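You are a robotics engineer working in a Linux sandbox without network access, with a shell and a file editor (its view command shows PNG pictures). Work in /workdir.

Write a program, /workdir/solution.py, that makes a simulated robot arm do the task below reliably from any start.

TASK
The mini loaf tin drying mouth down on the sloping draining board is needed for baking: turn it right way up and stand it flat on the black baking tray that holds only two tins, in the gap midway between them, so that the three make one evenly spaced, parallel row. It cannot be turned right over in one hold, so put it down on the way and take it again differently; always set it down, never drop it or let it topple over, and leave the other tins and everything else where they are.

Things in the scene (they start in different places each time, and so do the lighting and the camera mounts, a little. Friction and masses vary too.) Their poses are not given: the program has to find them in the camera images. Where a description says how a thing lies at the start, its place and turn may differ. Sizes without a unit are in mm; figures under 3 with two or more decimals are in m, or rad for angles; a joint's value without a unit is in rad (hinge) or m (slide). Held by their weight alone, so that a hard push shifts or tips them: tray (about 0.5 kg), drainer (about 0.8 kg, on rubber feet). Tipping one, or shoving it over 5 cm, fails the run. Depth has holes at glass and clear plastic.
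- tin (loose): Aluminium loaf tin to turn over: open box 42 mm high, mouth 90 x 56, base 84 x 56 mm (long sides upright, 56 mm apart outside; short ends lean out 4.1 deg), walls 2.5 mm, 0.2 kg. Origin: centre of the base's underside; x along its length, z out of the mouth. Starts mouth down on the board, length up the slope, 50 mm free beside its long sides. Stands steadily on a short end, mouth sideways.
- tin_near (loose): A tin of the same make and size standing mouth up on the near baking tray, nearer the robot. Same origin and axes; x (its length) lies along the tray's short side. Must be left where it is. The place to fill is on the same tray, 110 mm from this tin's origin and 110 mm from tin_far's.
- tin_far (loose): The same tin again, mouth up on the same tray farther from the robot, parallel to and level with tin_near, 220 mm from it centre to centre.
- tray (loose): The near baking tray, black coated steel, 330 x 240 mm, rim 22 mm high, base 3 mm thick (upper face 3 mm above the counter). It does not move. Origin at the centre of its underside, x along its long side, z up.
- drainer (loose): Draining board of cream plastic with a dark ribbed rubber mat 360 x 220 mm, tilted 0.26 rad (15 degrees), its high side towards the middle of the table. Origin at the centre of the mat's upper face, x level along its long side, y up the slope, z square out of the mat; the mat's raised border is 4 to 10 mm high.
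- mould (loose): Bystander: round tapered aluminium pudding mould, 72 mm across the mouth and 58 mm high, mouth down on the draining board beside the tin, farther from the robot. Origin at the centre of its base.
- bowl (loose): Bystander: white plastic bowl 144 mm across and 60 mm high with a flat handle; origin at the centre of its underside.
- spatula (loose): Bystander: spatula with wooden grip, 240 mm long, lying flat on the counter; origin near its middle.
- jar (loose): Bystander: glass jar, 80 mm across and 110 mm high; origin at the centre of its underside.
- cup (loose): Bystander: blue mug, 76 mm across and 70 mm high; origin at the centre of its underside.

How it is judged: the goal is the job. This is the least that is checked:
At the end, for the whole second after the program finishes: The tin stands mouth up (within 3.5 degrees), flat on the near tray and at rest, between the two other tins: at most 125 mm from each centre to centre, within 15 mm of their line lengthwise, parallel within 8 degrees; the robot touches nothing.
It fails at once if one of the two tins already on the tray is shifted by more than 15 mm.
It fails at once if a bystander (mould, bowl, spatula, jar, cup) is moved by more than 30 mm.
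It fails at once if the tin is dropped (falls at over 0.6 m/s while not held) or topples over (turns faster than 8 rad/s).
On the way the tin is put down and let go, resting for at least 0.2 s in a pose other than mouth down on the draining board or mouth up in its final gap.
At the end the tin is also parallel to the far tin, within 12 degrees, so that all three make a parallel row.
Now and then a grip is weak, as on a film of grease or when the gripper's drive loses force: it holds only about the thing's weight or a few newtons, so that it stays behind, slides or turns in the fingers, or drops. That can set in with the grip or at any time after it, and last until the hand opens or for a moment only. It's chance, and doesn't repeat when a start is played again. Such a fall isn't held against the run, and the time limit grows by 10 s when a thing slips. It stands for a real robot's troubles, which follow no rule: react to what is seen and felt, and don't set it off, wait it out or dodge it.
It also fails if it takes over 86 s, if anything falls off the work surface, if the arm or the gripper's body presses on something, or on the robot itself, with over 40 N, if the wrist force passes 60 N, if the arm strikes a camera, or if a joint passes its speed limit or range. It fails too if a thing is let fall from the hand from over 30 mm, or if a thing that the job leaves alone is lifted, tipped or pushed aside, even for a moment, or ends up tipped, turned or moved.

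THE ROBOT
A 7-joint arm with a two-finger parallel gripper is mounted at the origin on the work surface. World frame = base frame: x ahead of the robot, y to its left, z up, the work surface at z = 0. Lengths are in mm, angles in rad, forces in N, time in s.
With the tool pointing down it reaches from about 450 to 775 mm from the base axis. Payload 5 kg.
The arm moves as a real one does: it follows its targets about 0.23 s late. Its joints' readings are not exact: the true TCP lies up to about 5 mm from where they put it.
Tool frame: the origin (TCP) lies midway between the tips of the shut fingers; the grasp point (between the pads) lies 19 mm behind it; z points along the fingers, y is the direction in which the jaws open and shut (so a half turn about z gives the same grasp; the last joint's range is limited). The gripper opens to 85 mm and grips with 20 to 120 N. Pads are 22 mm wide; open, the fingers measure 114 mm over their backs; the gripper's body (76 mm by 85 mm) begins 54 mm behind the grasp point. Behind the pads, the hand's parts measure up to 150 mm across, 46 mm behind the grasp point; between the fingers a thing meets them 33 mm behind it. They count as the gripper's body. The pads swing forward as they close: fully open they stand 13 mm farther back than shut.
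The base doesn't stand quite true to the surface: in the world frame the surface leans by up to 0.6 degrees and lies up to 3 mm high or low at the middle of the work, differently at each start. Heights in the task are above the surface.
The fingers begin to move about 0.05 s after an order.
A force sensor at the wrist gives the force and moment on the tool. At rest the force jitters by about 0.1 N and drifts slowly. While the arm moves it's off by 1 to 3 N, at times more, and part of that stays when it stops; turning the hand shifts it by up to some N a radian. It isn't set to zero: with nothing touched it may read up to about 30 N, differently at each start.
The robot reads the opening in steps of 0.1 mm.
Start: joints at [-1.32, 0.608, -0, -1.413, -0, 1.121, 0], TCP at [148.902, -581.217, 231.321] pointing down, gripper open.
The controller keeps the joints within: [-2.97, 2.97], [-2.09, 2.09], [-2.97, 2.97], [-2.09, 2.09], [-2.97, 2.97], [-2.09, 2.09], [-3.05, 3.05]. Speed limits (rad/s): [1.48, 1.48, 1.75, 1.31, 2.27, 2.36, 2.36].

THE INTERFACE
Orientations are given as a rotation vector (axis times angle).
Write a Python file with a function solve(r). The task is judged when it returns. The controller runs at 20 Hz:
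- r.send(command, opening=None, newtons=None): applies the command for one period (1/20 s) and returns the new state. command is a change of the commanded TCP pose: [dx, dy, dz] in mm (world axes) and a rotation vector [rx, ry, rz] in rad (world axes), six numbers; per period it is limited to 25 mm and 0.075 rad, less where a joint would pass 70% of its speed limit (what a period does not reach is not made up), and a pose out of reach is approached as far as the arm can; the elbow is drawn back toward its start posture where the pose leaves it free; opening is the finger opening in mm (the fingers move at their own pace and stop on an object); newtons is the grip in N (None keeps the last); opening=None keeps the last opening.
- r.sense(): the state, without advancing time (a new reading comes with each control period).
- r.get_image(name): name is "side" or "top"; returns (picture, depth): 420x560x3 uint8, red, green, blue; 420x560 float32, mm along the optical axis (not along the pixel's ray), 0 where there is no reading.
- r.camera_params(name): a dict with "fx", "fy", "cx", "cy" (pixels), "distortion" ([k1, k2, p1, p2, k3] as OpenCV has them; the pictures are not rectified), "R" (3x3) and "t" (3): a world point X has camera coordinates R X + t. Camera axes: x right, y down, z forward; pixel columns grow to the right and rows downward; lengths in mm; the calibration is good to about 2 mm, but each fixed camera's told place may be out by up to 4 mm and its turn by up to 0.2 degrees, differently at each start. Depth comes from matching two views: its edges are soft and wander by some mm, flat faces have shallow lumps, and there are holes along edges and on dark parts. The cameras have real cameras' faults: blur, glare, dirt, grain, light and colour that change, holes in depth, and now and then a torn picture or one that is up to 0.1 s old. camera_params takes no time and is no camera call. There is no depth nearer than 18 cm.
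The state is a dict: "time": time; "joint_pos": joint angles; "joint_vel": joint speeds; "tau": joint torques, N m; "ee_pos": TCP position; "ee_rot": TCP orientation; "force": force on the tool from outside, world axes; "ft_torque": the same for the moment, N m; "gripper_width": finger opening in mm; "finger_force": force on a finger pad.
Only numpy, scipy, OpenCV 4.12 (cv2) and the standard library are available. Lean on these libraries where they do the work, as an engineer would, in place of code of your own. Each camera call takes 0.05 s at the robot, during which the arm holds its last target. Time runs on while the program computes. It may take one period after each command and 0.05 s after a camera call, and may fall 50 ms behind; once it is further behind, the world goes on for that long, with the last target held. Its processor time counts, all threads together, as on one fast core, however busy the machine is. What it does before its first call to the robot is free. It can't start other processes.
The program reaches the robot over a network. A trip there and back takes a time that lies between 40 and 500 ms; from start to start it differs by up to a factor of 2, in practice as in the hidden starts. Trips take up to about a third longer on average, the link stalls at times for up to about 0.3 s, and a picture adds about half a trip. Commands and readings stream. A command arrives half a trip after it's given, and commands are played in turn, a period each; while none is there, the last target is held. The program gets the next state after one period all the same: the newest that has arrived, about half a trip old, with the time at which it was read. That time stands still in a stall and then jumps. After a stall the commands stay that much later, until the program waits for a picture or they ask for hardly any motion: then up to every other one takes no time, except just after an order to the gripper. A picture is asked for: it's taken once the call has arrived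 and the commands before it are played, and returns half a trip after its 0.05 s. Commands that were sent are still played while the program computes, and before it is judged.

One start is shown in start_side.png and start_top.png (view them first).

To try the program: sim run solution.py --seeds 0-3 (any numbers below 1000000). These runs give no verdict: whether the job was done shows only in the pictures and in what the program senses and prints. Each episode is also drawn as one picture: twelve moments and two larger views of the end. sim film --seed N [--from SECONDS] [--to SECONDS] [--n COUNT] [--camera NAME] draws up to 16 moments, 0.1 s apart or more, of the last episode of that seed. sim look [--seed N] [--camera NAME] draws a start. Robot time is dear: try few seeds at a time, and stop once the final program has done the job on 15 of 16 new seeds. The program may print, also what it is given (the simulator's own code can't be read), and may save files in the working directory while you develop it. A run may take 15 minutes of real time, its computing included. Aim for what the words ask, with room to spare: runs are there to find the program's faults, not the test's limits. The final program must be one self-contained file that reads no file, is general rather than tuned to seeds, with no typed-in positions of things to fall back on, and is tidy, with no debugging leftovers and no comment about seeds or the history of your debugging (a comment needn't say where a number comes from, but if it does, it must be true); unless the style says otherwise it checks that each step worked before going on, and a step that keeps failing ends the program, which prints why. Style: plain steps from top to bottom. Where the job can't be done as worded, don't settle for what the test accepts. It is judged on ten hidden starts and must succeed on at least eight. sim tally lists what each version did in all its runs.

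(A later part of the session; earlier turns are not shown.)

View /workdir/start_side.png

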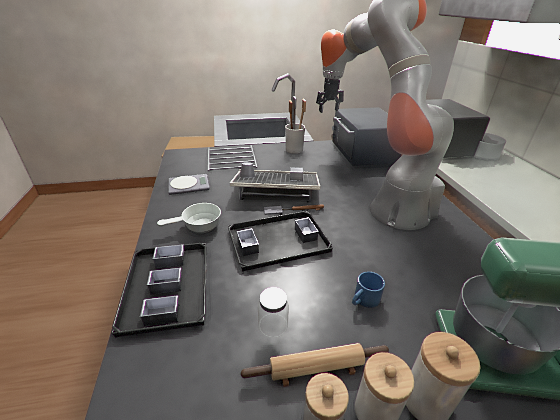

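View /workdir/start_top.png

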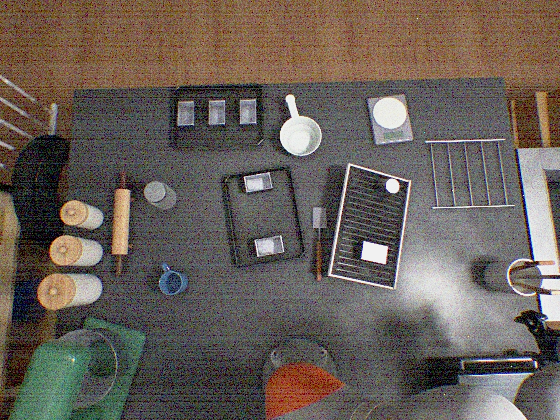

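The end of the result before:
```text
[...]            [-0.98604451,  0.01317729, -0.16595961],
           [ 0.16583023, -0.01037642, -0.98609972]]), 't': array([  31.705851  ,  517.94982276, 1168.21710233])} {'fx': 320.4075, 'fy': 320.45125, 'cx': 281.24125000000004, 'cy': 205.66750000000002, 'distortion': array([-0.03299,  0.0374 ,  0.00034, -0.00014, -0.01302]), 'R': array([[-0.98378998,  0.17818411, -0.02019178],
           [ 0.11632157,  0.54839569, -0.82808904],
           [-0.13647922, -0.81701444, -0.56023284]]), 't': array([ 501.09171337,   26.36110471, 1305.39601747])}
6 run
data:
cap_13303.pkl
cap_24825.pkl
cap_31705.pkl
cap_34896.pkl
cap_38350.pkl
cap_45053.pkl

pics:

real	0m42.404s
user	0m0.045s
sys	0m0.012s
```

```bash
cd /workdir; cat > view.py <<'E'
import pickle,glob,numpy as np,cv2
def cloud(dep,p):
    v,u=np.mgrid[:420,:560]
    K=np.array([[p['fx'],0,p['cx']],[0,p['fy'],p['cy']],[0,0,1]])
    n=cv2.undistortPoints(np.stack([u,v],-1).reshape(-1,1,2).astype(float),K,np.array(p['distortion'])).reshape(420,560,2)
    X=np.concatenate([n,np.ones((420,560,1))],-1)*dep[...,None]
    return (X-p['t'])@p['R']
if __name__=='__main__':
  rows=[];rows2=[]
  for f in sorted(glob.glob('data/cap*')):
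    d=pickle.load(open(f,'rb'))
    for n,rr,sl in (('top',rows,np.s_[130:330,190:450]),('side',rows2,np.s_[130:300,160:380])):
        im=np.mean([a[0] for a in d[n]],0).astype(np.uint8)[...,::-1]
        D=np.array([a[1] for a in d[n]]);D[D==0]=np.nan
        dep=np.nanmedian(D,0)
        z=cloud(dep,d[n+'_p'])[...,2]
        zc=cv2.applyColorMap(np.clip((np.nan_to_num(z)+10)*255/150,0,255).astype(np.uint8),cv2.COLORMAP_TURBO);zc[np.isnan(z)]=0
        z1=cloud(D[0],d[n+'_p'])[...,2]
        z1c=cv2.applyColorMap(np.clip((np.nan_to_num(z1)+10)*255/150,0,255).astype(np.uint8),cv2.COLORMAP_TURBO);z1c[np.isnan(z1)]=0
        rr.append(cv2.resize(np.hstack([im[sl],zc[sl],z1c[sl]]),None,fx=2.4,fy=2.4,interpolation=cv2.INTER_NEAREST))
  cv2.imwrite('a.png',np.vstack(rows[:3]));cv2.imwrite('b.png',np.vstack(rows[3:]));cv2.imwrite('c.png',np.vstack(rows2[:3]))
E
python -W ignore view.py
```

View /workdir/a.png

View /workdir/b.png

View /workdir/c.png

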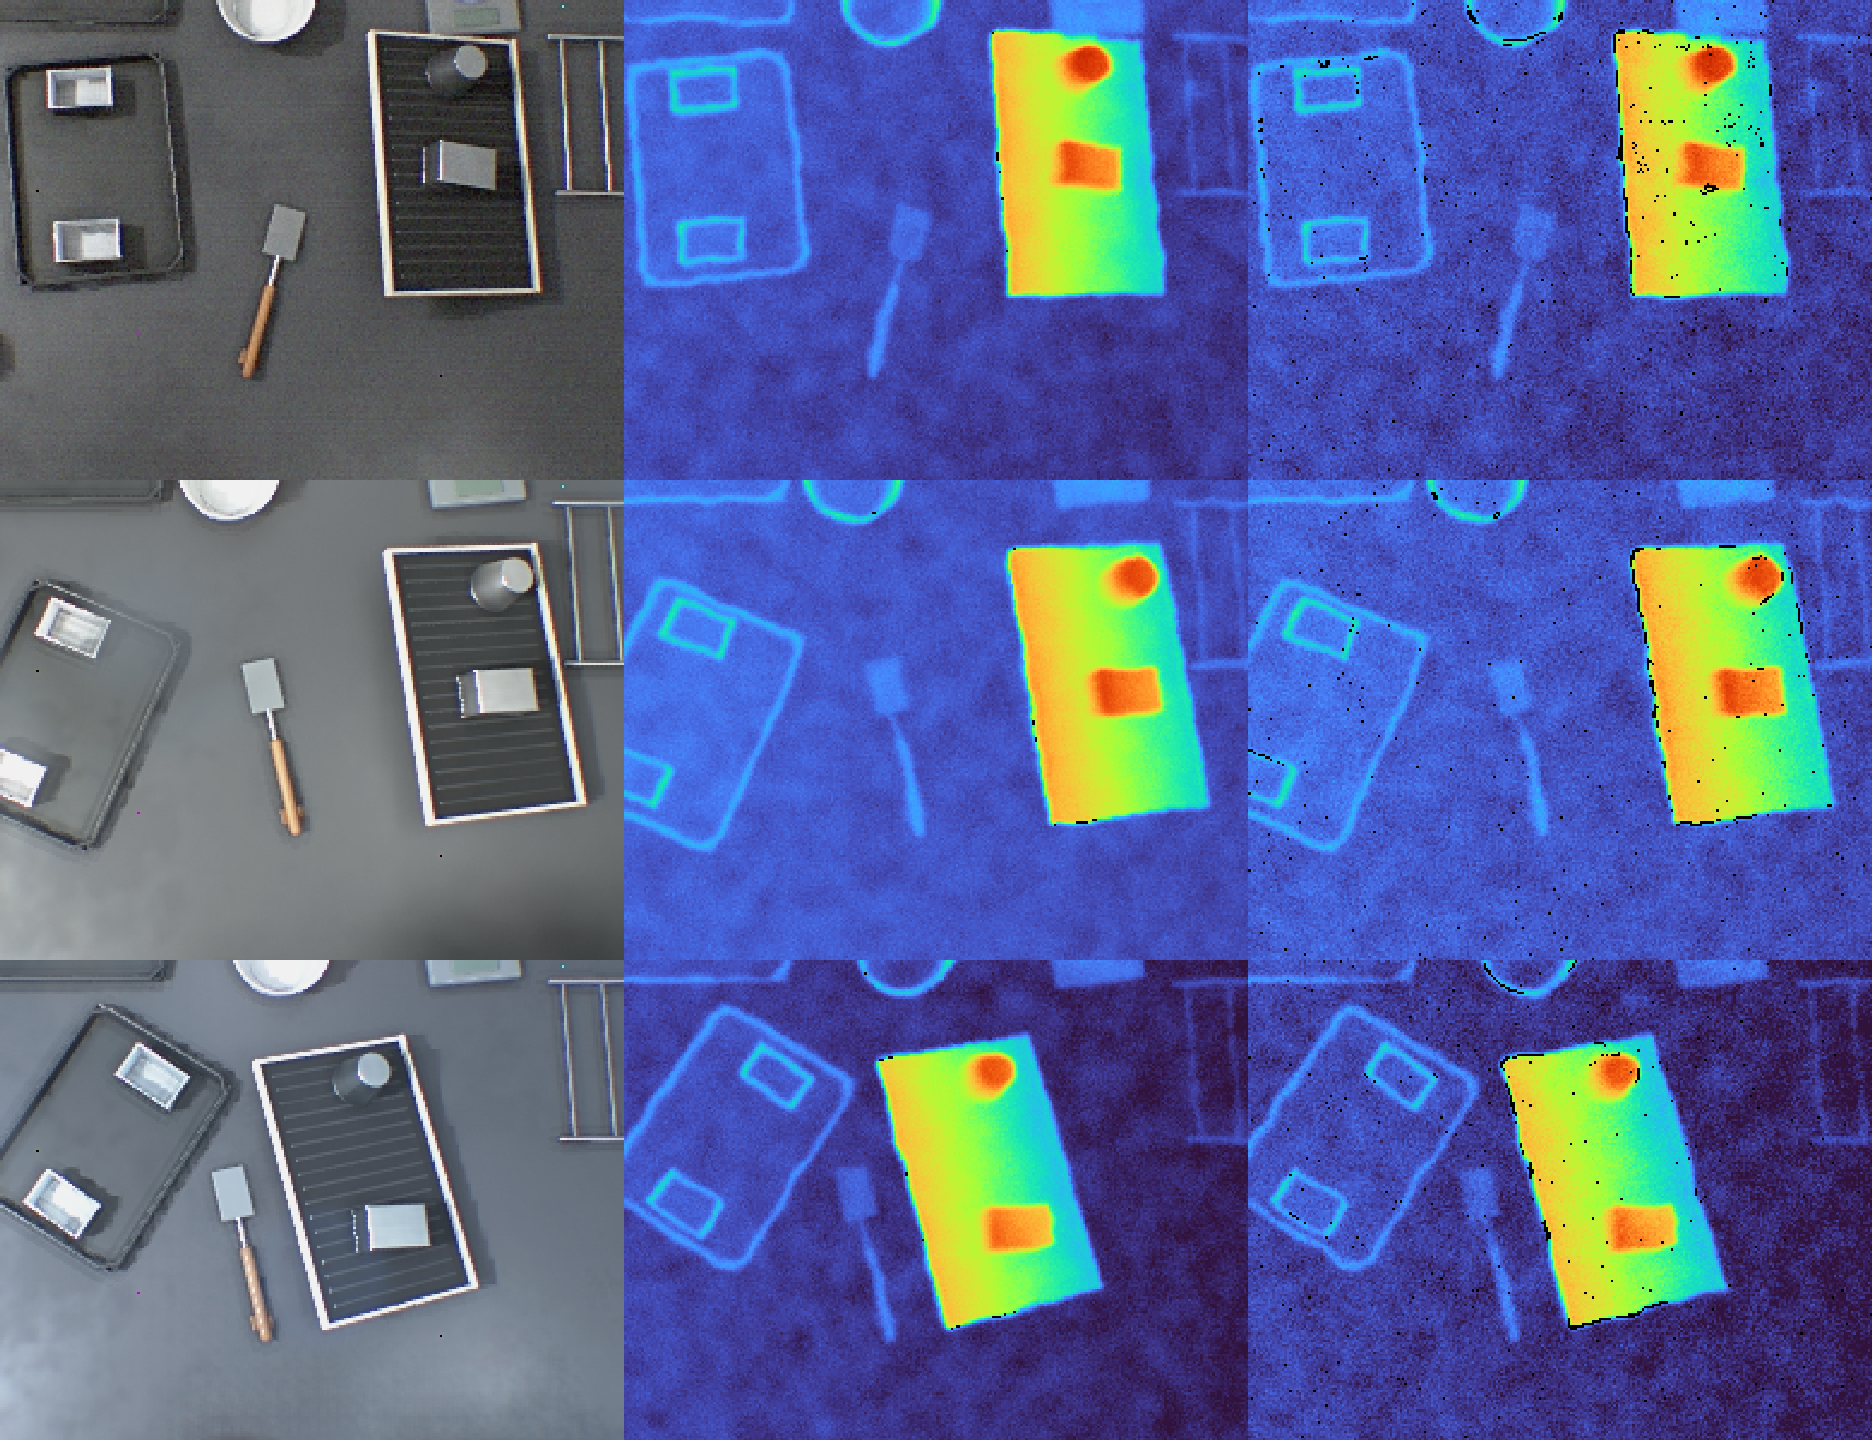

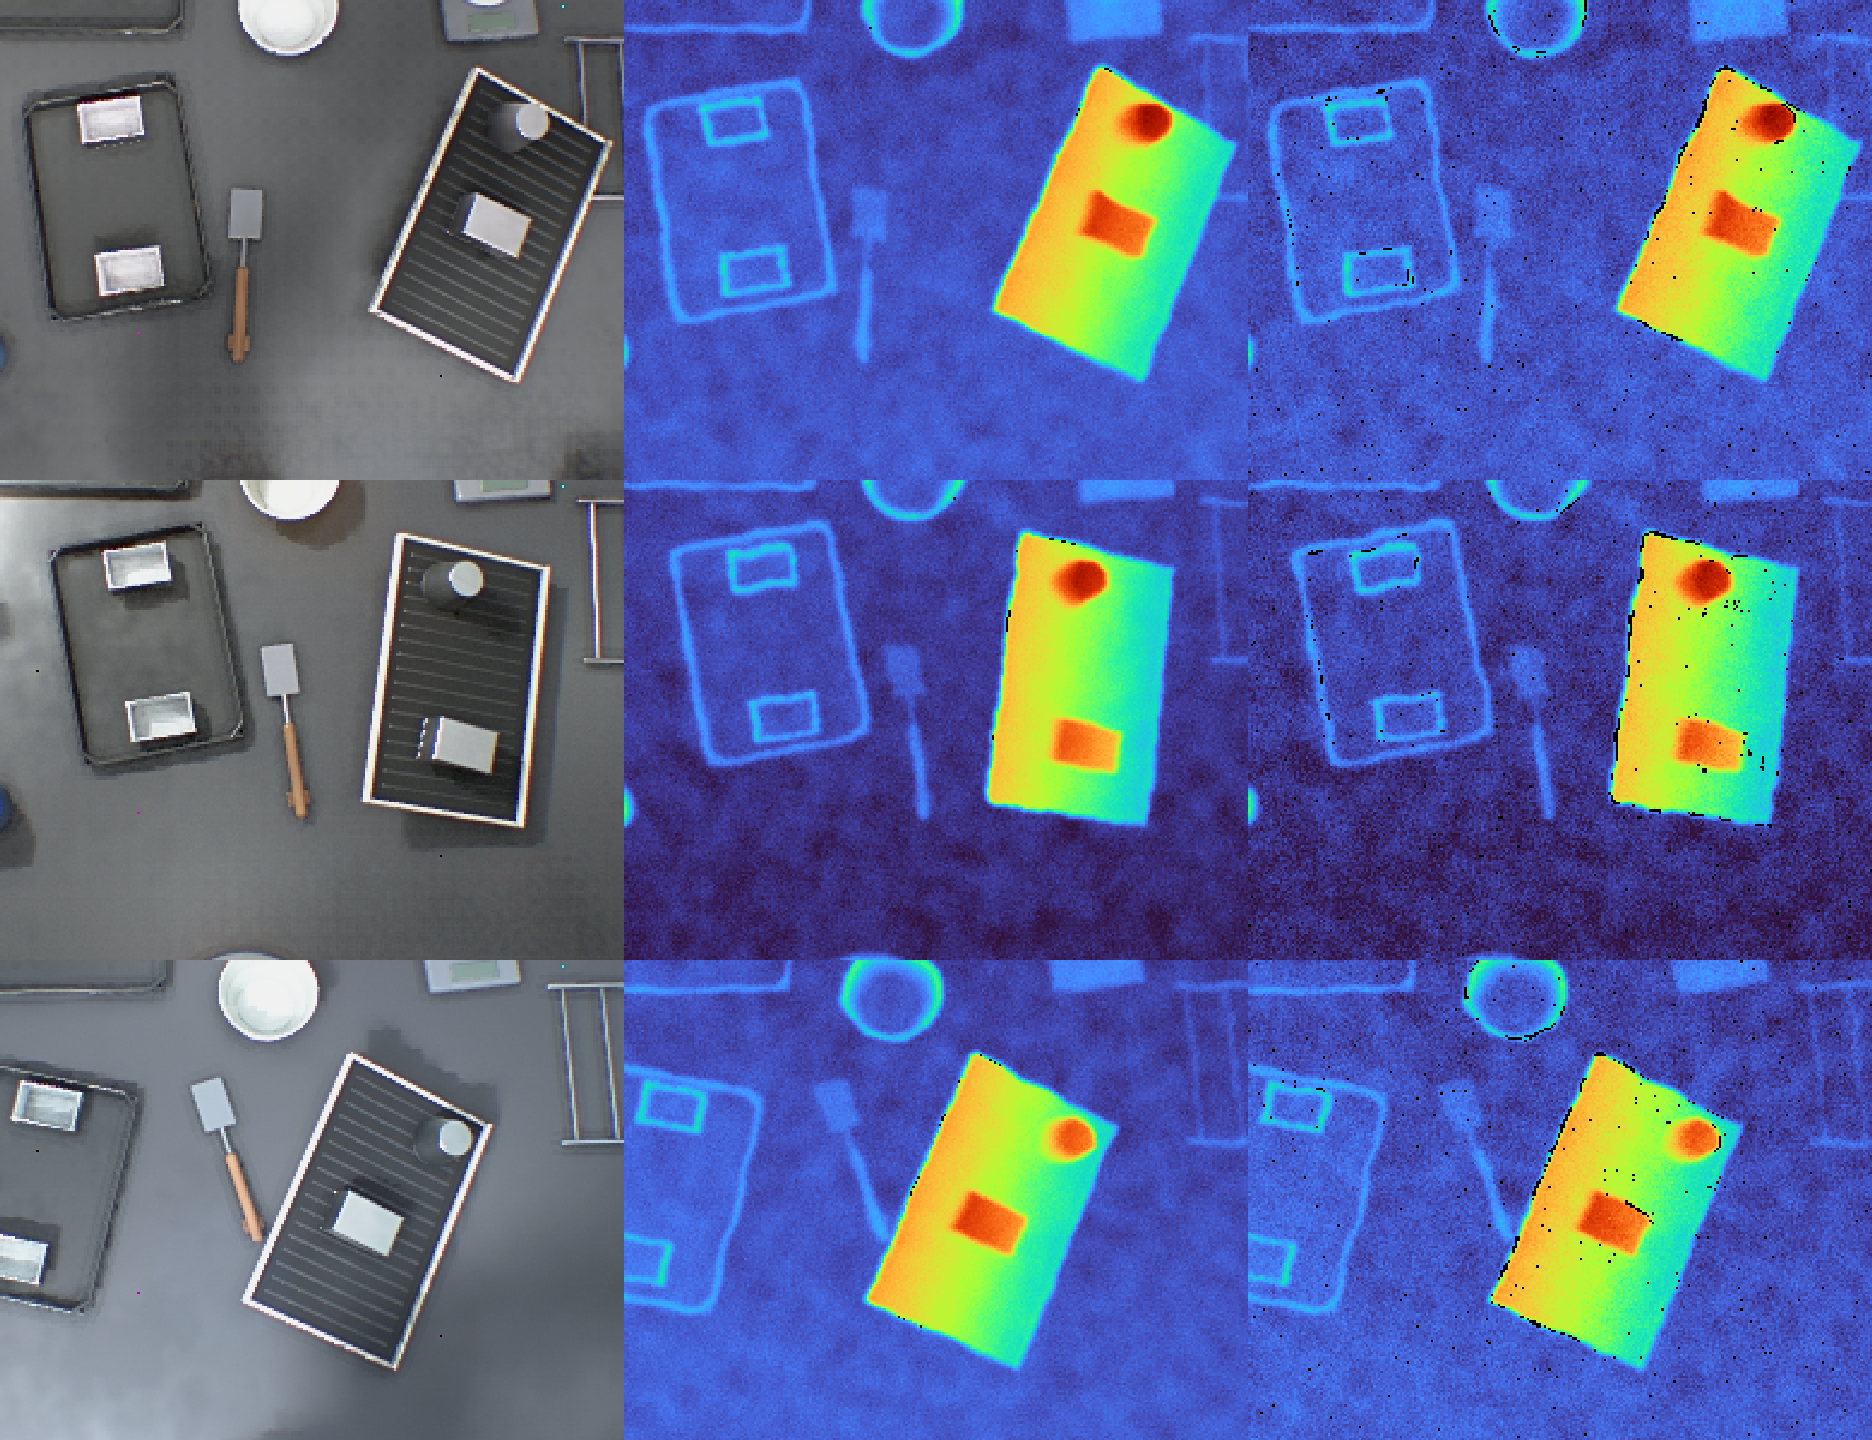

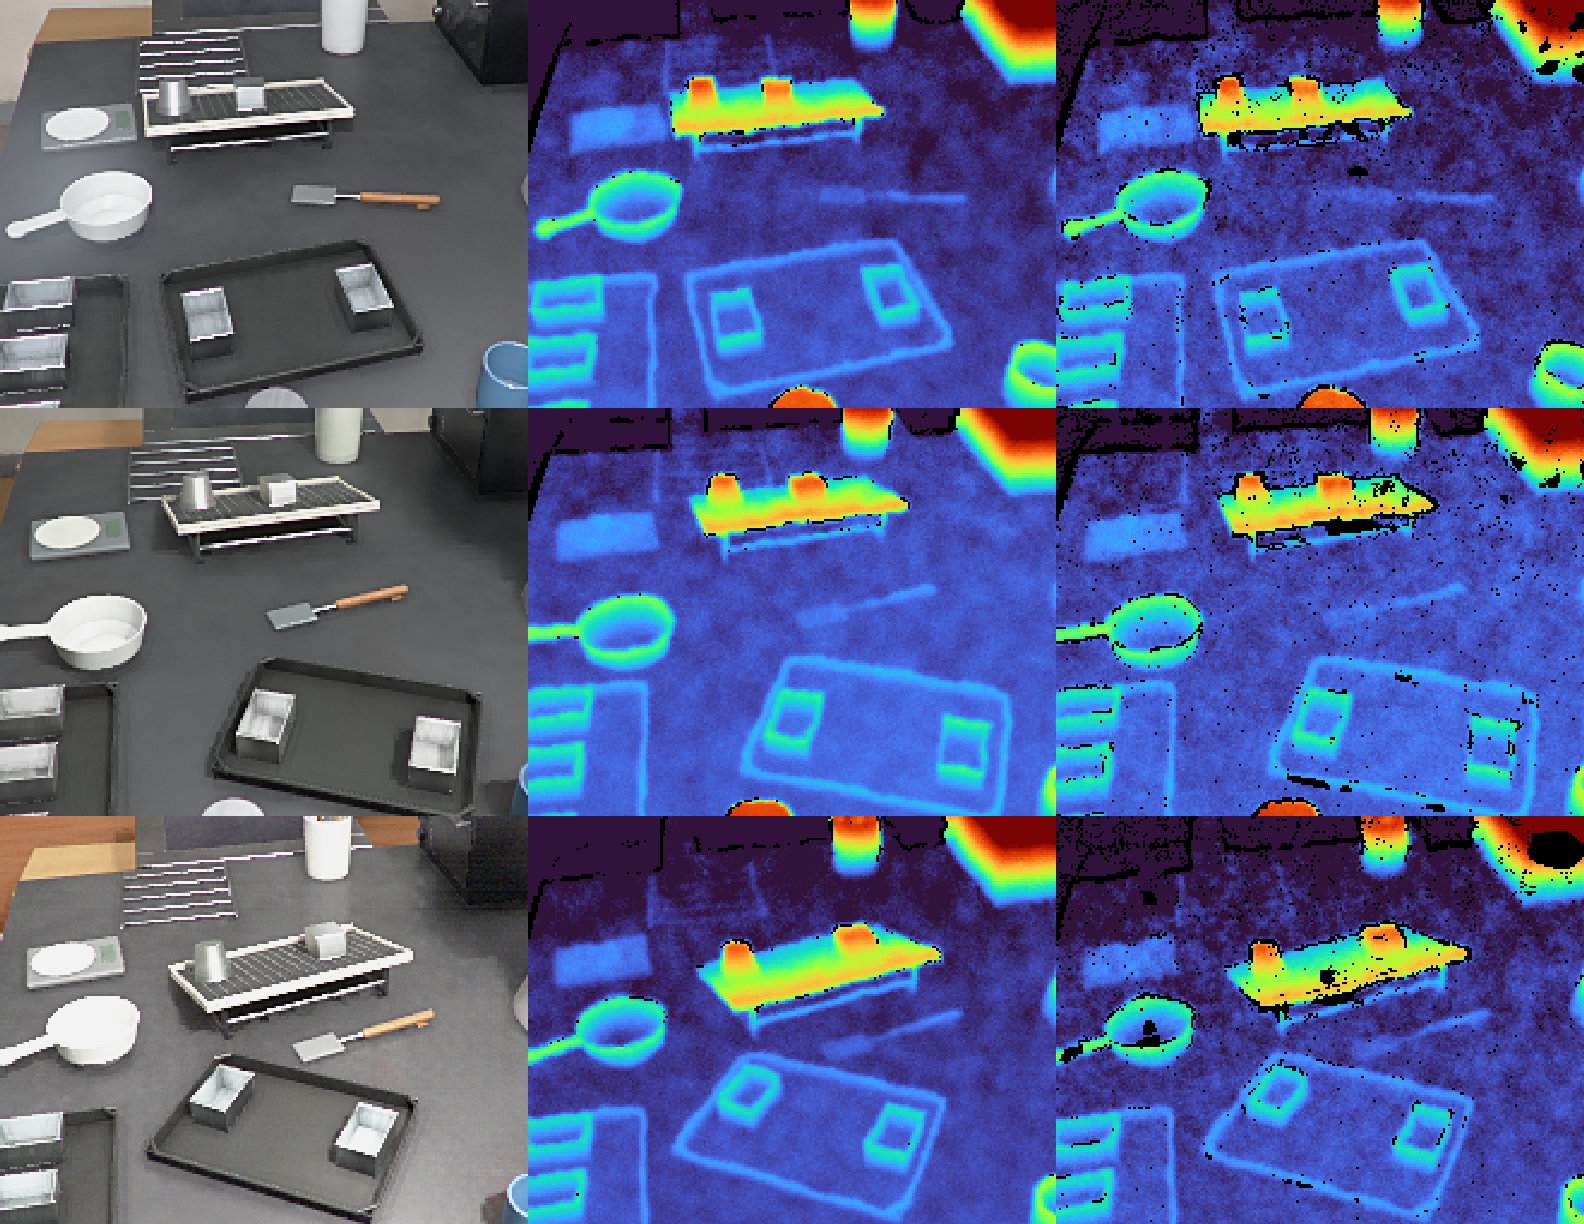

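```bash
cd /workdir; cat > exp1.py <<'E'
import pickle,glob,numpy as np,cv2,time
from view import cloud
np.set_printoptions(linewidth=250,precision=1,suppress=True)
print(np.__version__)
for f in sorted(glob.glob('data/cap*')):
    d=pickle.load(open(f,'rb'))
    for n in ('top','side'):
        p=d[n+'_p'];D=np.array([a[1] for a in d[n]]);D[D==0]=np.nan
        X=cloud(np.nanmedian(D,0),p)
        m=(abs(X[...,2])<12)&(X[...,0]>250)&(X[...,0]<850)&(abs(X[...,1])<500)
        P=X[m];A=np.c_[P[:,:2]-[550,0],np.ones(len(P))];c=np.linalg.lstsq(A,P[:,2])[0]
        dd=np.nan_to_num(D[0]-D[1])
        print(f,n,-p['t']@p['R'],c*[57.3,57.3,1],'res',np.std(P[:,2]-A@c).round(2),'noise',np.std(dd[m]).round(2),'smoothed',np.std(cv2.blur(dd,(5,5))[m]).round(2), 'edge diff', np.percentile(abs(dd[130:300,190:400]),[99,99.9]))
d=pickle.load(open(sorted(glob.glob('data/cap*'))[0],'rb'))
D=np.array([a[1] for a in d['top']]);D[D==0]=np.nan
z=cloud(np.nanmedian(D,0),d['top_p'])[...,2]
print(np.nan_to_num(z[217:243,208:245]).round().astype(int))
print(np.nan_to_num(z[185:213,364:402]).round().astype(int))
E
python -W ignore exp1.py
```

```text
2.3.5
data/cap_13303.pkl top [ 315.8   44.4 1249.3] [0.4 0.4 2.9] res 2.52 noise 3.81 smoothed 1.45 edge diff [11.  18.5]
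data/cap_13303.pkl side [678.2 969.7 779.4] [0.5 0.4 0.1] res 3.11 noise 4.71 smoothed 2.49 edge diff [24.1 43.1]
data/cap_24825.pkl top [ 323.6   18.5 1227.1] [0.  0.4 5.3] res 2.28 noise 3.7 smoothed 1.42 edge diff [10.5 17.2]
data/cap_24825.pkl side [684.4 953.8 745.4] [-0.2  0.4  4.4] res 2.34 noise 4.53 smoothed 2.51 edge diff [25.  48.5]
data/cap_31705.pkl top [ 317.5   37.  1237.7] [ 0.1  0.5 -1. ] res 3.4 noise 3.88 smoothed 1.49 edge diff [11.2 19.3]
data/cap_31705.pkl side [668.1 962.8 763.3] [ 0.1  0.4 -0.2] res 3.17 noise 4.76 smoothed 2.59 edge diff [25.8 49.3]
data/cap_34896.pkl top [ 316.3   24.5 1255.5] [-0.3 -0.1  3. ] res 2.68 noise 3.95 smoothed 1.57 edge diff [11.3 17.8]
data/cap_34896.pkl side [704.  947.3 766.6] [-0.3 -0.1 -1. ] res 3.48 noise 4.61 smoothed 2.46 edge diff [23.4 41. ]
data/cap_38350.pkl top [ 318.9   32.5 1247.3] [ 0.6  0.1 -0.5] res 3.13 noise 3.89 smoothed 1.54 edge diff [11.2 20.7]
data/cap_38350.pkl side [656.5 977.7 739.2] [ 0.6 -0.1  2.6] res 2.69 noise 4.55 smoothed 2.45 edge diff [26.1 54. ]
data/cap_45053.pkl top [ 318.7   35.8 1248.6] [-0.5  0.3  3.6] res 2.65 noise 3.87 smoothed 1.46 edge diff [11.2 18. ]
data/cap_45053.pkl side [690.  972.8 749.7] [-0.5 -0.1 -1.1] res 3.86 noise 4.77 smoothed 2.6 edge diff [23.2 42.5]
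[[ 9  9  6  6  8  7  9  9  8 10  9  8  6  9  5  7  6  7  6  6  4  7  5  7  9  6  7  7  5  6  5  6  7  5  7  4  6]
 [ 9  9  8  9  6  7  8  9  8  9  9  9  9  8  9  7  6  8  7  6  6  8  8  7  7  8  8  5  6  6  8  7  8  6  4  5  5]
 [ 8  8  9  9  8  6  8 10  9 10 11 11  9  8  7  9  8 10 12 11 12 10 12  8 12  7 10  7  8  7  8 10  7  7  7  4  5]
 [ 7  5  7  7  7 11 12 14  6 15 12 17 12 12 12 15 18 23 26 25 27 24 22 22 19 22 17 17 16 16 22 18 12  7  7  4  6]
 [ 7  5 12 10 12 17 20 21 22 22 24 25 26 26 27 26 30 31 33 33 31 32 30 30 29 29 29 27 29 28 29 23 14  9  7  2  8]
 [ 6  7  9 13 23 25 32 32 30 32 31 30 30 29 27 25 26 26 26 24 25 26 19 25 20 24 25 23 24 26 30 26 14  6  5  5  5]
 [ 6  8  8 14 29 35 36 36 27 29 28 27 22 21 19 20 20 18 16 16 15 14 13 14 15 13 14 15 14 17 24 23 13  5  5  4  6]
 [ 4  7 11 18 31 42 39 30 25 20 16 17 16 14 16 14 15 12 12 10 11 10 12 12 11  9  9 10 11 15 24 24 13  4  5  5  2]
 [ 8  6  9 19 32 39 32 27 17 15 11 11 10 11  8 12 12 10 10 11 10 11 12 10 10  8 10  8 12 15 28 29 15  6  4  6  5]
 [ 4  8  8 17 30 40 34 24 17 12 10 10 10  8 12 10 11 13 11 13 10 11 13 12 11 12  9  9 12 18 31 32 16  7  2  4  3]
 [ 5  6  8 14 28 36 31 23 14 12  9 11 11  7 12 10 12 13 10 10 11  9 11  9 10  9  9 11 16 20 36 28 15  7  5  5  3]
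 [ 5  6  6 11 20 30 33 22 14 12 10 12  8 11  9 11  9  7  9 12  9  9 10 10  9 11 10 11 11 24 31 24 10  5  4  5  3]
 [ 8  7  8 10 18 29 32 23 13  9 11 13 10 10 10  7  9 10 12  9  9  9 11 11 11 11 10 10 16 24 32 26 10  4  4  3  5]
 [ 6  5  8  9 16 29 29 25 14 11 10  8 10 11  9  8  9  8 11  9  9  8  9 10  9 10 10 13 16 24 33 24 10  4  4  2  4]
 [ 5  6  8 10 16 27 30 25 12  8  9  9  9 10  8 11 10  7  8  8  9  8  8  9  8  8  9 10 19 25 31 23  9  3  1  3  2]
 [ 5 10  9 11 16 28 30 21 15 12  9 11  9 13 11 11  9 10  8  8  7 11  8  7  9  9 10  7 15 30 32 22  9  3  3  4  2]
 [ 8  7 10  9 17 31 31 21 12 11  9 10  8  9 10  8 12 10 10 10  9  9  9  9  7  8 10 12 18 28 29 24 14  5  4  4  3]
 [ 7 10  9 11 20 29 30 21 13 10 11 10  9 12 10  9 12 10  8  9 10  9  7 10  8  7  7 12 12 21 26 22 15  5  6  3  4]
 [10  8  5  8 21 34 30 21 14 10 10 11  9 12 11 12 13 12 15 13 15 11 12 11 10  9  7 11 14 19 22 23 14  8  7  4  4]
 [10  9 11 11 22 34 33 23 16 11 10 12 16 16 19 18 23 23 26 25 22 18 18 19 17 16 15 19 20 23 24 23 16 10  5  3  2]
 [10  8  8 10 22 39 33 26 20 20 20 21 26 25 26 25 28 28 32 33 30 28 28 25 25 25 22 26 24 20 22 18 13  6  4  7  5]
 [10  8  8 12 22 36 33 27 26 27 28 29 26 28 24 25 22 25 25 25 25 26 25 25 22 26 18 20 17 13 16 11  8  6  8  6  6]
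 [ 9  8  6  9 16 23 29 30 28 28 25 25 22 19 17 15 12 10 15 17 14 14 17 14 16 16 13  9  9  8  7  9  6  6  3  5  5]
 [10  8  7  6  8 13 19 22 22 18 18 14 13 12 13 11 10  9  8 11 11 10  7  7  8  7  5  4  5  8  5  6  4  5  4  5  3]
 [ 9  9  7  4  9  7 10 14 14 14 12  9 10  6 10 11  9  7  7  9  6  8  8  7  6  5  4  6  4  4  6  8  7  7  6  8  7]
 [ 7  8  7  7  5  7  7 10  7  8  9 10  8 10  8  9  8  6 10  7  8  8  7  6  5  6  5  6  6  6  9 11  9 13 14 12 10]]
[[76 75 73 ... 41 39 40]
 [74 75 73 ... 44 43 40]
 [74 73 75 ... 42 40 39]
 ...
 [77 76 76 ... 42 42 39]
 [78 78 77 ... 44 41 41]
 [79 80 76 ... 46 42 37]]
```

```bash
cd /workdir; cat > percep.py <<'E'
import cv2
import numpy as np
from scipy import ndimage
from scipy.optimize import least_squares
from scipy.spatial.transform import Rotation

# ---- The tin, in its own frame (mm) ----
HEIGHT, WIDTH, BASE_LENGTH, MOUTH_LENGTH, WALL = 42.0, 56.0, 84.0, 90.0, 2.5
LEAN = np.arctan((MOUTH_LENGTH - BASE_LENGTH) / 2 / HEIGHT)
CENTRE = np.array([0, 0, HEIGHT / 2])
CORNERS = np.array([[sx * length / 2, sy * WIDTH / 2, z] for sx in (-1, 1) for sy in (-1, 1)
                    for length, z in ((BASE_LENGTH, 0), (MOUTH_LENGTH, HEIGHT))])
# Faces as (outward normal, distance from the origin), the mouth first.
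FACES = np.array([[0, 0, 1, HEIGHT], [0, 0, -1, 0], [0, 1, 0, WIDTH / 2], [0, -1, 0, WIDTH / 2],
                  [np.cos(LEAN), 0, -np.sin(LEAN), BASE_LENGTH / 2 * np.cos(LEAN)],
                  [-np.cos(LEAN), 0, -np.sin(LEAN), BASE_LENGTH / 2 * np.cos(LEAN)]])
MOUTH, BASE, SIDE, OTHER_SIDE, END, OTHER_END = range(6)
PITCH = 110.0
TRAY_FLOOR = 3.0
UP = np.array([0.0, 0.0, 1.0])
FAT,SIG=3,1.0

def unit(v):
    return v / np.linalg.norm(v)

def pose(R, p):
    T = np.eye(4)
    T[:3, :3], T[:3, 3] = R, p
    return T

def rotation(rotvec):
    return Rotation.from_rotvec(rotvec).as_matrix()

def apply(T, points):
    return points @ T[:3, :3].T + T[:3, 3]

def axes(z, y):
    """The rotation with this z axis whose y axis is nearest to y."""
    x = unit(np.cross(y, z))
    return np.column_stack([x, np.cross(z, x), z])

def nudged(T, shift, turn):
    """The tin's pose after a shift and a turn about its centre."""
    R = rotation(turn) @ T[:3, :3]
    return pose(R, apply(T, CENTRE) + shift - R @ CENTRE)

def resting(face, plane, spot, across):
    """The tin lying on a face with its centre over spot; across is its level y (or z) axis."""
    local = np.eye(3)[2 if face in (SIDE, OTHER_SIDE) else 1]
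    R = axes(plane[:3], across) @ axes(-FACES[face, :3], local).T
    rise = FACES[face, 3] - FACES[face, :3] @ CENTRE
    return pose(R, spot + (rise - above(plane, spot)) * plane[:3] - R @ CENTRE)

def above(plane, points):
    return points @ plane[:3] - plane[3]

def fit_plane(points, plane, bands):
    for band in bands:
        near = points[abs(above(plane, points)) < band]
        mean = near.mean(0)
        normal = np.linalg.eigh(np.cov(near.T))[1][:, 0]
        normal *= np.sign(normal[2])
        plane = np.append(normal, normal @ mean)
    return plane

class Camera:
    def __init__(self, r, name):
        self.r, self.name = r, name
        p = r.camera_params(name)
        self.K = np.array([[p["fx"], 0, p["cx"]], [0, p["fy"], p["cy"]], [0, 0, 1]])
        self.distortion = np.array(p["distortion"], float)
        self.R = np.array(p["R"])
        self.origin = -np.array(p["t"]) @ self.R
        pixels = np.mgrid[:420, :560][::-1].reshape(2, -1).T.astype(np.float32)
        rays = cv2.undistortPoints(pixels[:, None], self.K, self.distortion).reshape(420, 560, 2)
        self.rays = (np.dstack([rays, np.ones((420, 560))]) @ self.R).astype(np.float32)
        self.depth = self.background = None

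    def shoot(self, count=1):
        frames = np.array([self.r.get_image(self.name)[1] for _ in range(count)])
        frames = np.sort(np.where(frames > 0, frames, np.nan), axis=0)
        valid = np.isfinite(frames).sum(0, keepdims=True)
        middle = np.concatenate([(valid - 1) // 2, valid // 2])
        self.depth = np.take_along_axis(frames, middle, 0).mean(0)

    def cloud(self):
        return self.origin + self.rays * self.depth[..., None]

    def plane_depth(self, plane):
        return -above(plane, self.origin) / (self.rays @ plane[:3])

    def project(self, points):
        return cv2.projectPoints((points - self.origin) @ self.R.T, np.zeros(3), np.zeros(3),
                                 self.K, self.distortion)[0].reshape(-1, 2)

    def outline(self, solids, margin):
        mask = np.zeros(self.rays.shape[:2], np.uint8)
        for points in solids:
            cv2.fillConvexPoly(mask, cv2.convexHull(self.project(points).round().astype(np.int32)), 1)
        return cv2.dilate(mask, np.ones((2 * margin + 1,) * 2, np.uint8)) > 0

class Patch:
    """The part of a depth picture around a point, to be compared with a rendered tin."""
    def __init__(self, camera, centre, background, hidden=None, radius=68):
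        u, v = camera.project(centre[None])[0].round().astype(int)
        half = int(radius * camera.K[0, 0] / ((centre - camera.origin) @ camera.R[2]))
        u, v = np.clip(u, half, 559 - half), np.clip(v, half, 419 - half)
        box = np.s_[v - half:v + half + 1, u - half:u + half + 1]
        self.box=box
        self.origin, self.seen = camera.origin, camera.depth[box]
        self.rays = cv2.resize(camera.rays[box], None, fx=2, fy=2).reshape(-1, 3).T
        self.background = cv2.resize(background[box].astype(np.float32), None, fx=2, fy=2)
        self.valid = np.isfinite(self.seen)
        if hidden is not None:
            self.valid &= ~hidden[box]

    def render(self, T):
        normals = (FACES[:, :3] @ T[:3, :3].T).astype(np.float32)
        room = (FACES[:, 3] - normals @ (self.origin - T[:3, 3])).astype(np.float32)[:, None]
        rate = normals @ self.rays
        leaving = rate > 0
        with np.errstate(divide="ignore", invalid="ignore"):
            outer, inner = room / rate, (room - WALL) / rate
        enter = np.where(leaving, -np.inf, outer).max(0)
        hit = enter < np.where(leaving, outer, np.inf).min(0)
        inside = np.where(leaving, inner, np.inf)[1:].min(0)
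        through = (enter == outer[MOUTH]) & (enter < inside) & (enter > np.where(leaving, -np.inf, inner)[1:].max(0))
        depth = np.where(hit, np.where(through, inside, enter), np.inf).reshape(self.background.shape)
        depth = cv2.erode(np.minimum(depth, self.background), np.ones((FAT, FAT), np.uint8))
        return cv2.GaussianBlur(cv2.resize(depth, self.seen.shape[::-1], interpolation=cv2.INTER_AREA), (0, 0), SIG)

    def errors(self, T):
        return (self.render(T) - self.seen)[self.valid]

def fit(patches, T, shifts, turns, steps=12):
    shifts, turns = np.reshape(shifts, (-1, 3)), np.reshape(turns, (-1, 3)) / 40
    moved = lambda x: nudged(T, x[:len(shifts)] @ shifts, x[len(shifts):] @ turns)
    errors = lambda x: np.concatenate([patch.errors(moved(x)) for patch in patches]).astype(float)
    n=len(shifts)+len(turns)
    slopes = lambda x: np.column_stack([errors(x + d) - errors(x - d) for d in np.eye(n)]) / 2
    result = least_squares(errors, np.zeros(n), slopes, loss="cauchy", f_scale=8, x_scale=5, max_nfev=steps, ftol=1e-3)
    return moved(result.x), result.cost/len(result.fun)
E
cat > exp2.py <<'E'
import pickle,glob,time
import percep
from percep import *
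np.set_printoptions(linewidth=250,precision=2,suppress=True)
class Fake:
    def __init__(s,f): s.d=pickle.load(open(f,'rb')); s.k=0
    def camera_params(s,n): return s.d[n+'_p']
    def get_image(s,n): s.k+=1; return s.d[n][s.k%5]
def survey(top):
    X=top.cloud(); rad=np.hypot(X[...,0],X[...,1])
    work=(rad>250)&(rad<950)&(X[...,0]>150)&(X[...,2]>-30)
    counter=fit_plane(X[work][::5],np.array([0,0,1,0.]),(15,8,5))
    h=np.where(work,above(counter,X),0)
    labels,n=ndimage.label(ndimage.binary_closing((h>22)&(h<170)))
    board=None
    for i in np.argsort(-np.bincount(labels.ravel())[1:])[:5]+1:
        P=X[(labels==i)&work]
        pl=fit_plane(P,np.array([0,0,1,0.]),(200,20,10,6))
        inl=(abs(above(pl,P))<6).mean()
        if abs(np.arccos(pl[2])-.26)<.06 and inl>.5: board=pl;break
    print('counter',counter,'board',board,np.degrees(np.arccos(board[:3]@counter[:3])),inl)
    hb=np.where(ndimage.binary_fill_holes(labels==i),above(board,X),0)
    l2,n=ndimage.label(hb>25)
    res=[]
    for j in range(1,n+1):
        P=X[l2==j]
        if len(P)<100: continue
        pa=Patch(top,P.mean(0),top.plane_depth(board))
        T=resting(MOUTH,board,P.mean(0),np.cross(board[:3],UP))
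        T,c=fit([pa],T,T[:3,:2].T,board[:3]); res.append((c,T,pa))
    print('board costs',[round(a[0],1) for a in res])
    out=[min(res,key=lambda a:a[0])]
    floor=counter+[0,0,0,3]
    l3,n=ndimage.label((h>15)&(h<55))
    for j,b in enumerate(ndimage.find_objects(l3)):
        pass
    # rings: hollows enclosed by walls
    walls=cv2.GaussianBlur(h.astype(np.float32),(0,0),.7)>13
    l3,n=ndimage.label(~walls)
    for j in np.where(abs(np.bincount(l3.ravel())-230)<150)[0]:
        P=X[(l3==j)&work]
        if len(P)<50: continue
        e=np.linalg.eigh(np.cov(P[:,:2].T))[1][:,0]
        pa=Patch(top,P.mean(0)+15*UP,top.plane_depth(floor))
        T,c=fit([pa],resting(BASE,floor,P.mean(0),np.append(e,0)),np.eye(3)[:2],UP)
        print(len(P),T[:3,3],round(c,1),np.degrees(np.arctan(T[1,1]/T[0,1])).round(1))
        if T[0,3]<780: out.append((c,T,pa))
    return out
ims=[];allp=[]
for f in sorted(glob.glob('data/cap*')):
    r=Fake(f);top=Camera(r,'top');t=time.process_time();top.shoot(3)
    out=survey(top);print('time',time.process_time()-t);allp+=out
    im=np.mean([a[0] for a in r.d['top']],0).astype(np.uint8)[...,::-1]
    row=[]
    for c,T,pa in out[:3]:
        k=6;crop=cv2.resize(im[pa.box],None,fx=k,fy=k,interpolation=cv2.INTER_CUBIC)
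        for q in (top.project(apply(T,CORNERS))-[pa.box[1].start,pa.box[0].start]+.5)*k: cv2.circle(crop,tuple(q.astype(int).tolist()),3,(0,0,255),-1)
        e=cv2.applyColorMap(np.clip(128+6*np.nan_to_num(pa.render(T)-pa.seen),0,255).astype(np.uint8),cv2.COLORMAP_TURBO)
        row+=[cv2.resize(crop,(240,240)),cv2.resize(e,(240,240),interpolation=0)]
    ims.append(np.hstack(row+[row[0]*0]*(6-len(row))))
cv2.imwrite('a.png',np.vstack(ims))
for fat in (1,3,5):
  for sig in (.6,.8,1,1.2,1.5):
    percep.FAT,percep.SIG=fat,sig
    print(fat,sig,np.mean([np.mean(abs(pa.errors(T))) for c,T,pa in allp]))
E
OMP_NUM_THREADS=1 python exp2.py
```

View /workdir/a.png

```text
counter [-0.01 -0.01  1.   -1.01] board [  0.01  -0.26   0.97 145.91] 14.602967659963868 0.7868166738785518
board costs [np.float64(38.6), np.float64(4.8)]
244 [679.75 221.04   8.12] 12.8 4.3
258 [459.43 201.81   6.5 ] 9.4 4.3
176 [316.6  393.     6.92] 28.0 89.8
time 0.292506002
counter [-0.   -0.01  1.    4.66] board [  0.03  -0.26   0.97 164.63] 14.513327108045825 0.7941059338908801
board costs [np.float64(49.0), np.float64(4.4)]
246 [594.58 220.68   9.93] 13.8 -21.3
281 [387.56 304.7   10.3 ] 10.8 -19.1
170 [294.31 412.02  10.97] 26.9 79.2
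time 0.25736689199999985
counter [-0.   -0.01  1.   -2.31] board [  0.06  -0.26   0.96 131.08] 14.759261858824594 0.8026684456304203
board costs [np.float64(42.3), np.float64(5.9)]
215 [631.22 114.34   2.41] 12.4 -38.6
196 [288.91 427.33   5.1 ] 28.3 -88.5
time 0.21517680799999983
counter [0.01 0.   1.   5.77] board [-0.1  -0.23  0.97 96.35] 14.982834062821976 0.7949779618004541
board costs [np.float64(44.8), np.float64(6.9)]
217 [637.48 196.93   4.76] 13.4 7.8
244 [418.95 161.07   6.08] 10.5 7.4
158 [308.41 384.77   6.33] 26.3 -73.8
time 0.25202172700000003
counter [-0.01 -0.    1.   -7.4 ] board [ -0.04  -0.25   0.97 110.44] 14.604076239805483 0.7992241840556448
board costs [np.float64(43.3), np.float64(5.1)]
206 [658.79 166.02   3.31] 11.8 9.2
249 [442.98 126.5    0.78] 9.7 6.5
145 [301.13 377.51  -0.57] 24.2 -83.7
126 [ 269.54 -843.3    -2.  ] 99.7 7.9
time 0.27818303599999994
counter [ 0.01 -0.    1.    7.9 ] board [-0.1  -0.24  0.97 62.13] 14.902777774487866 0.8051728619703665
board costs [np.float64(45.4), np.float64(7.3)]
174 [895.6  155.43   4.  ] 13.4 -88.0
228 [600.81 274.26   6.98] 13.0 -11.6
271 [384.59 321.56   8.99] 10.0 -10.8
177 [314.35 443.    10.12] 25.2 74.2
time 0.28561161700000026
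1 0.6 8.054674
1 0.8 7.866422
1 1 7.7841964
1 1.2 7.785721
1 1.5 7.9009833
3 0.6 8.735892
3 0.8 8.584664
3 1 8.483552
3 1.2 8.422136
3 1.5 8.410285
5 0.6 10.148799
5 0.8 10.08108
5 1 10.028802
5 1.2 9.987663
5 1.5 9.943643
```

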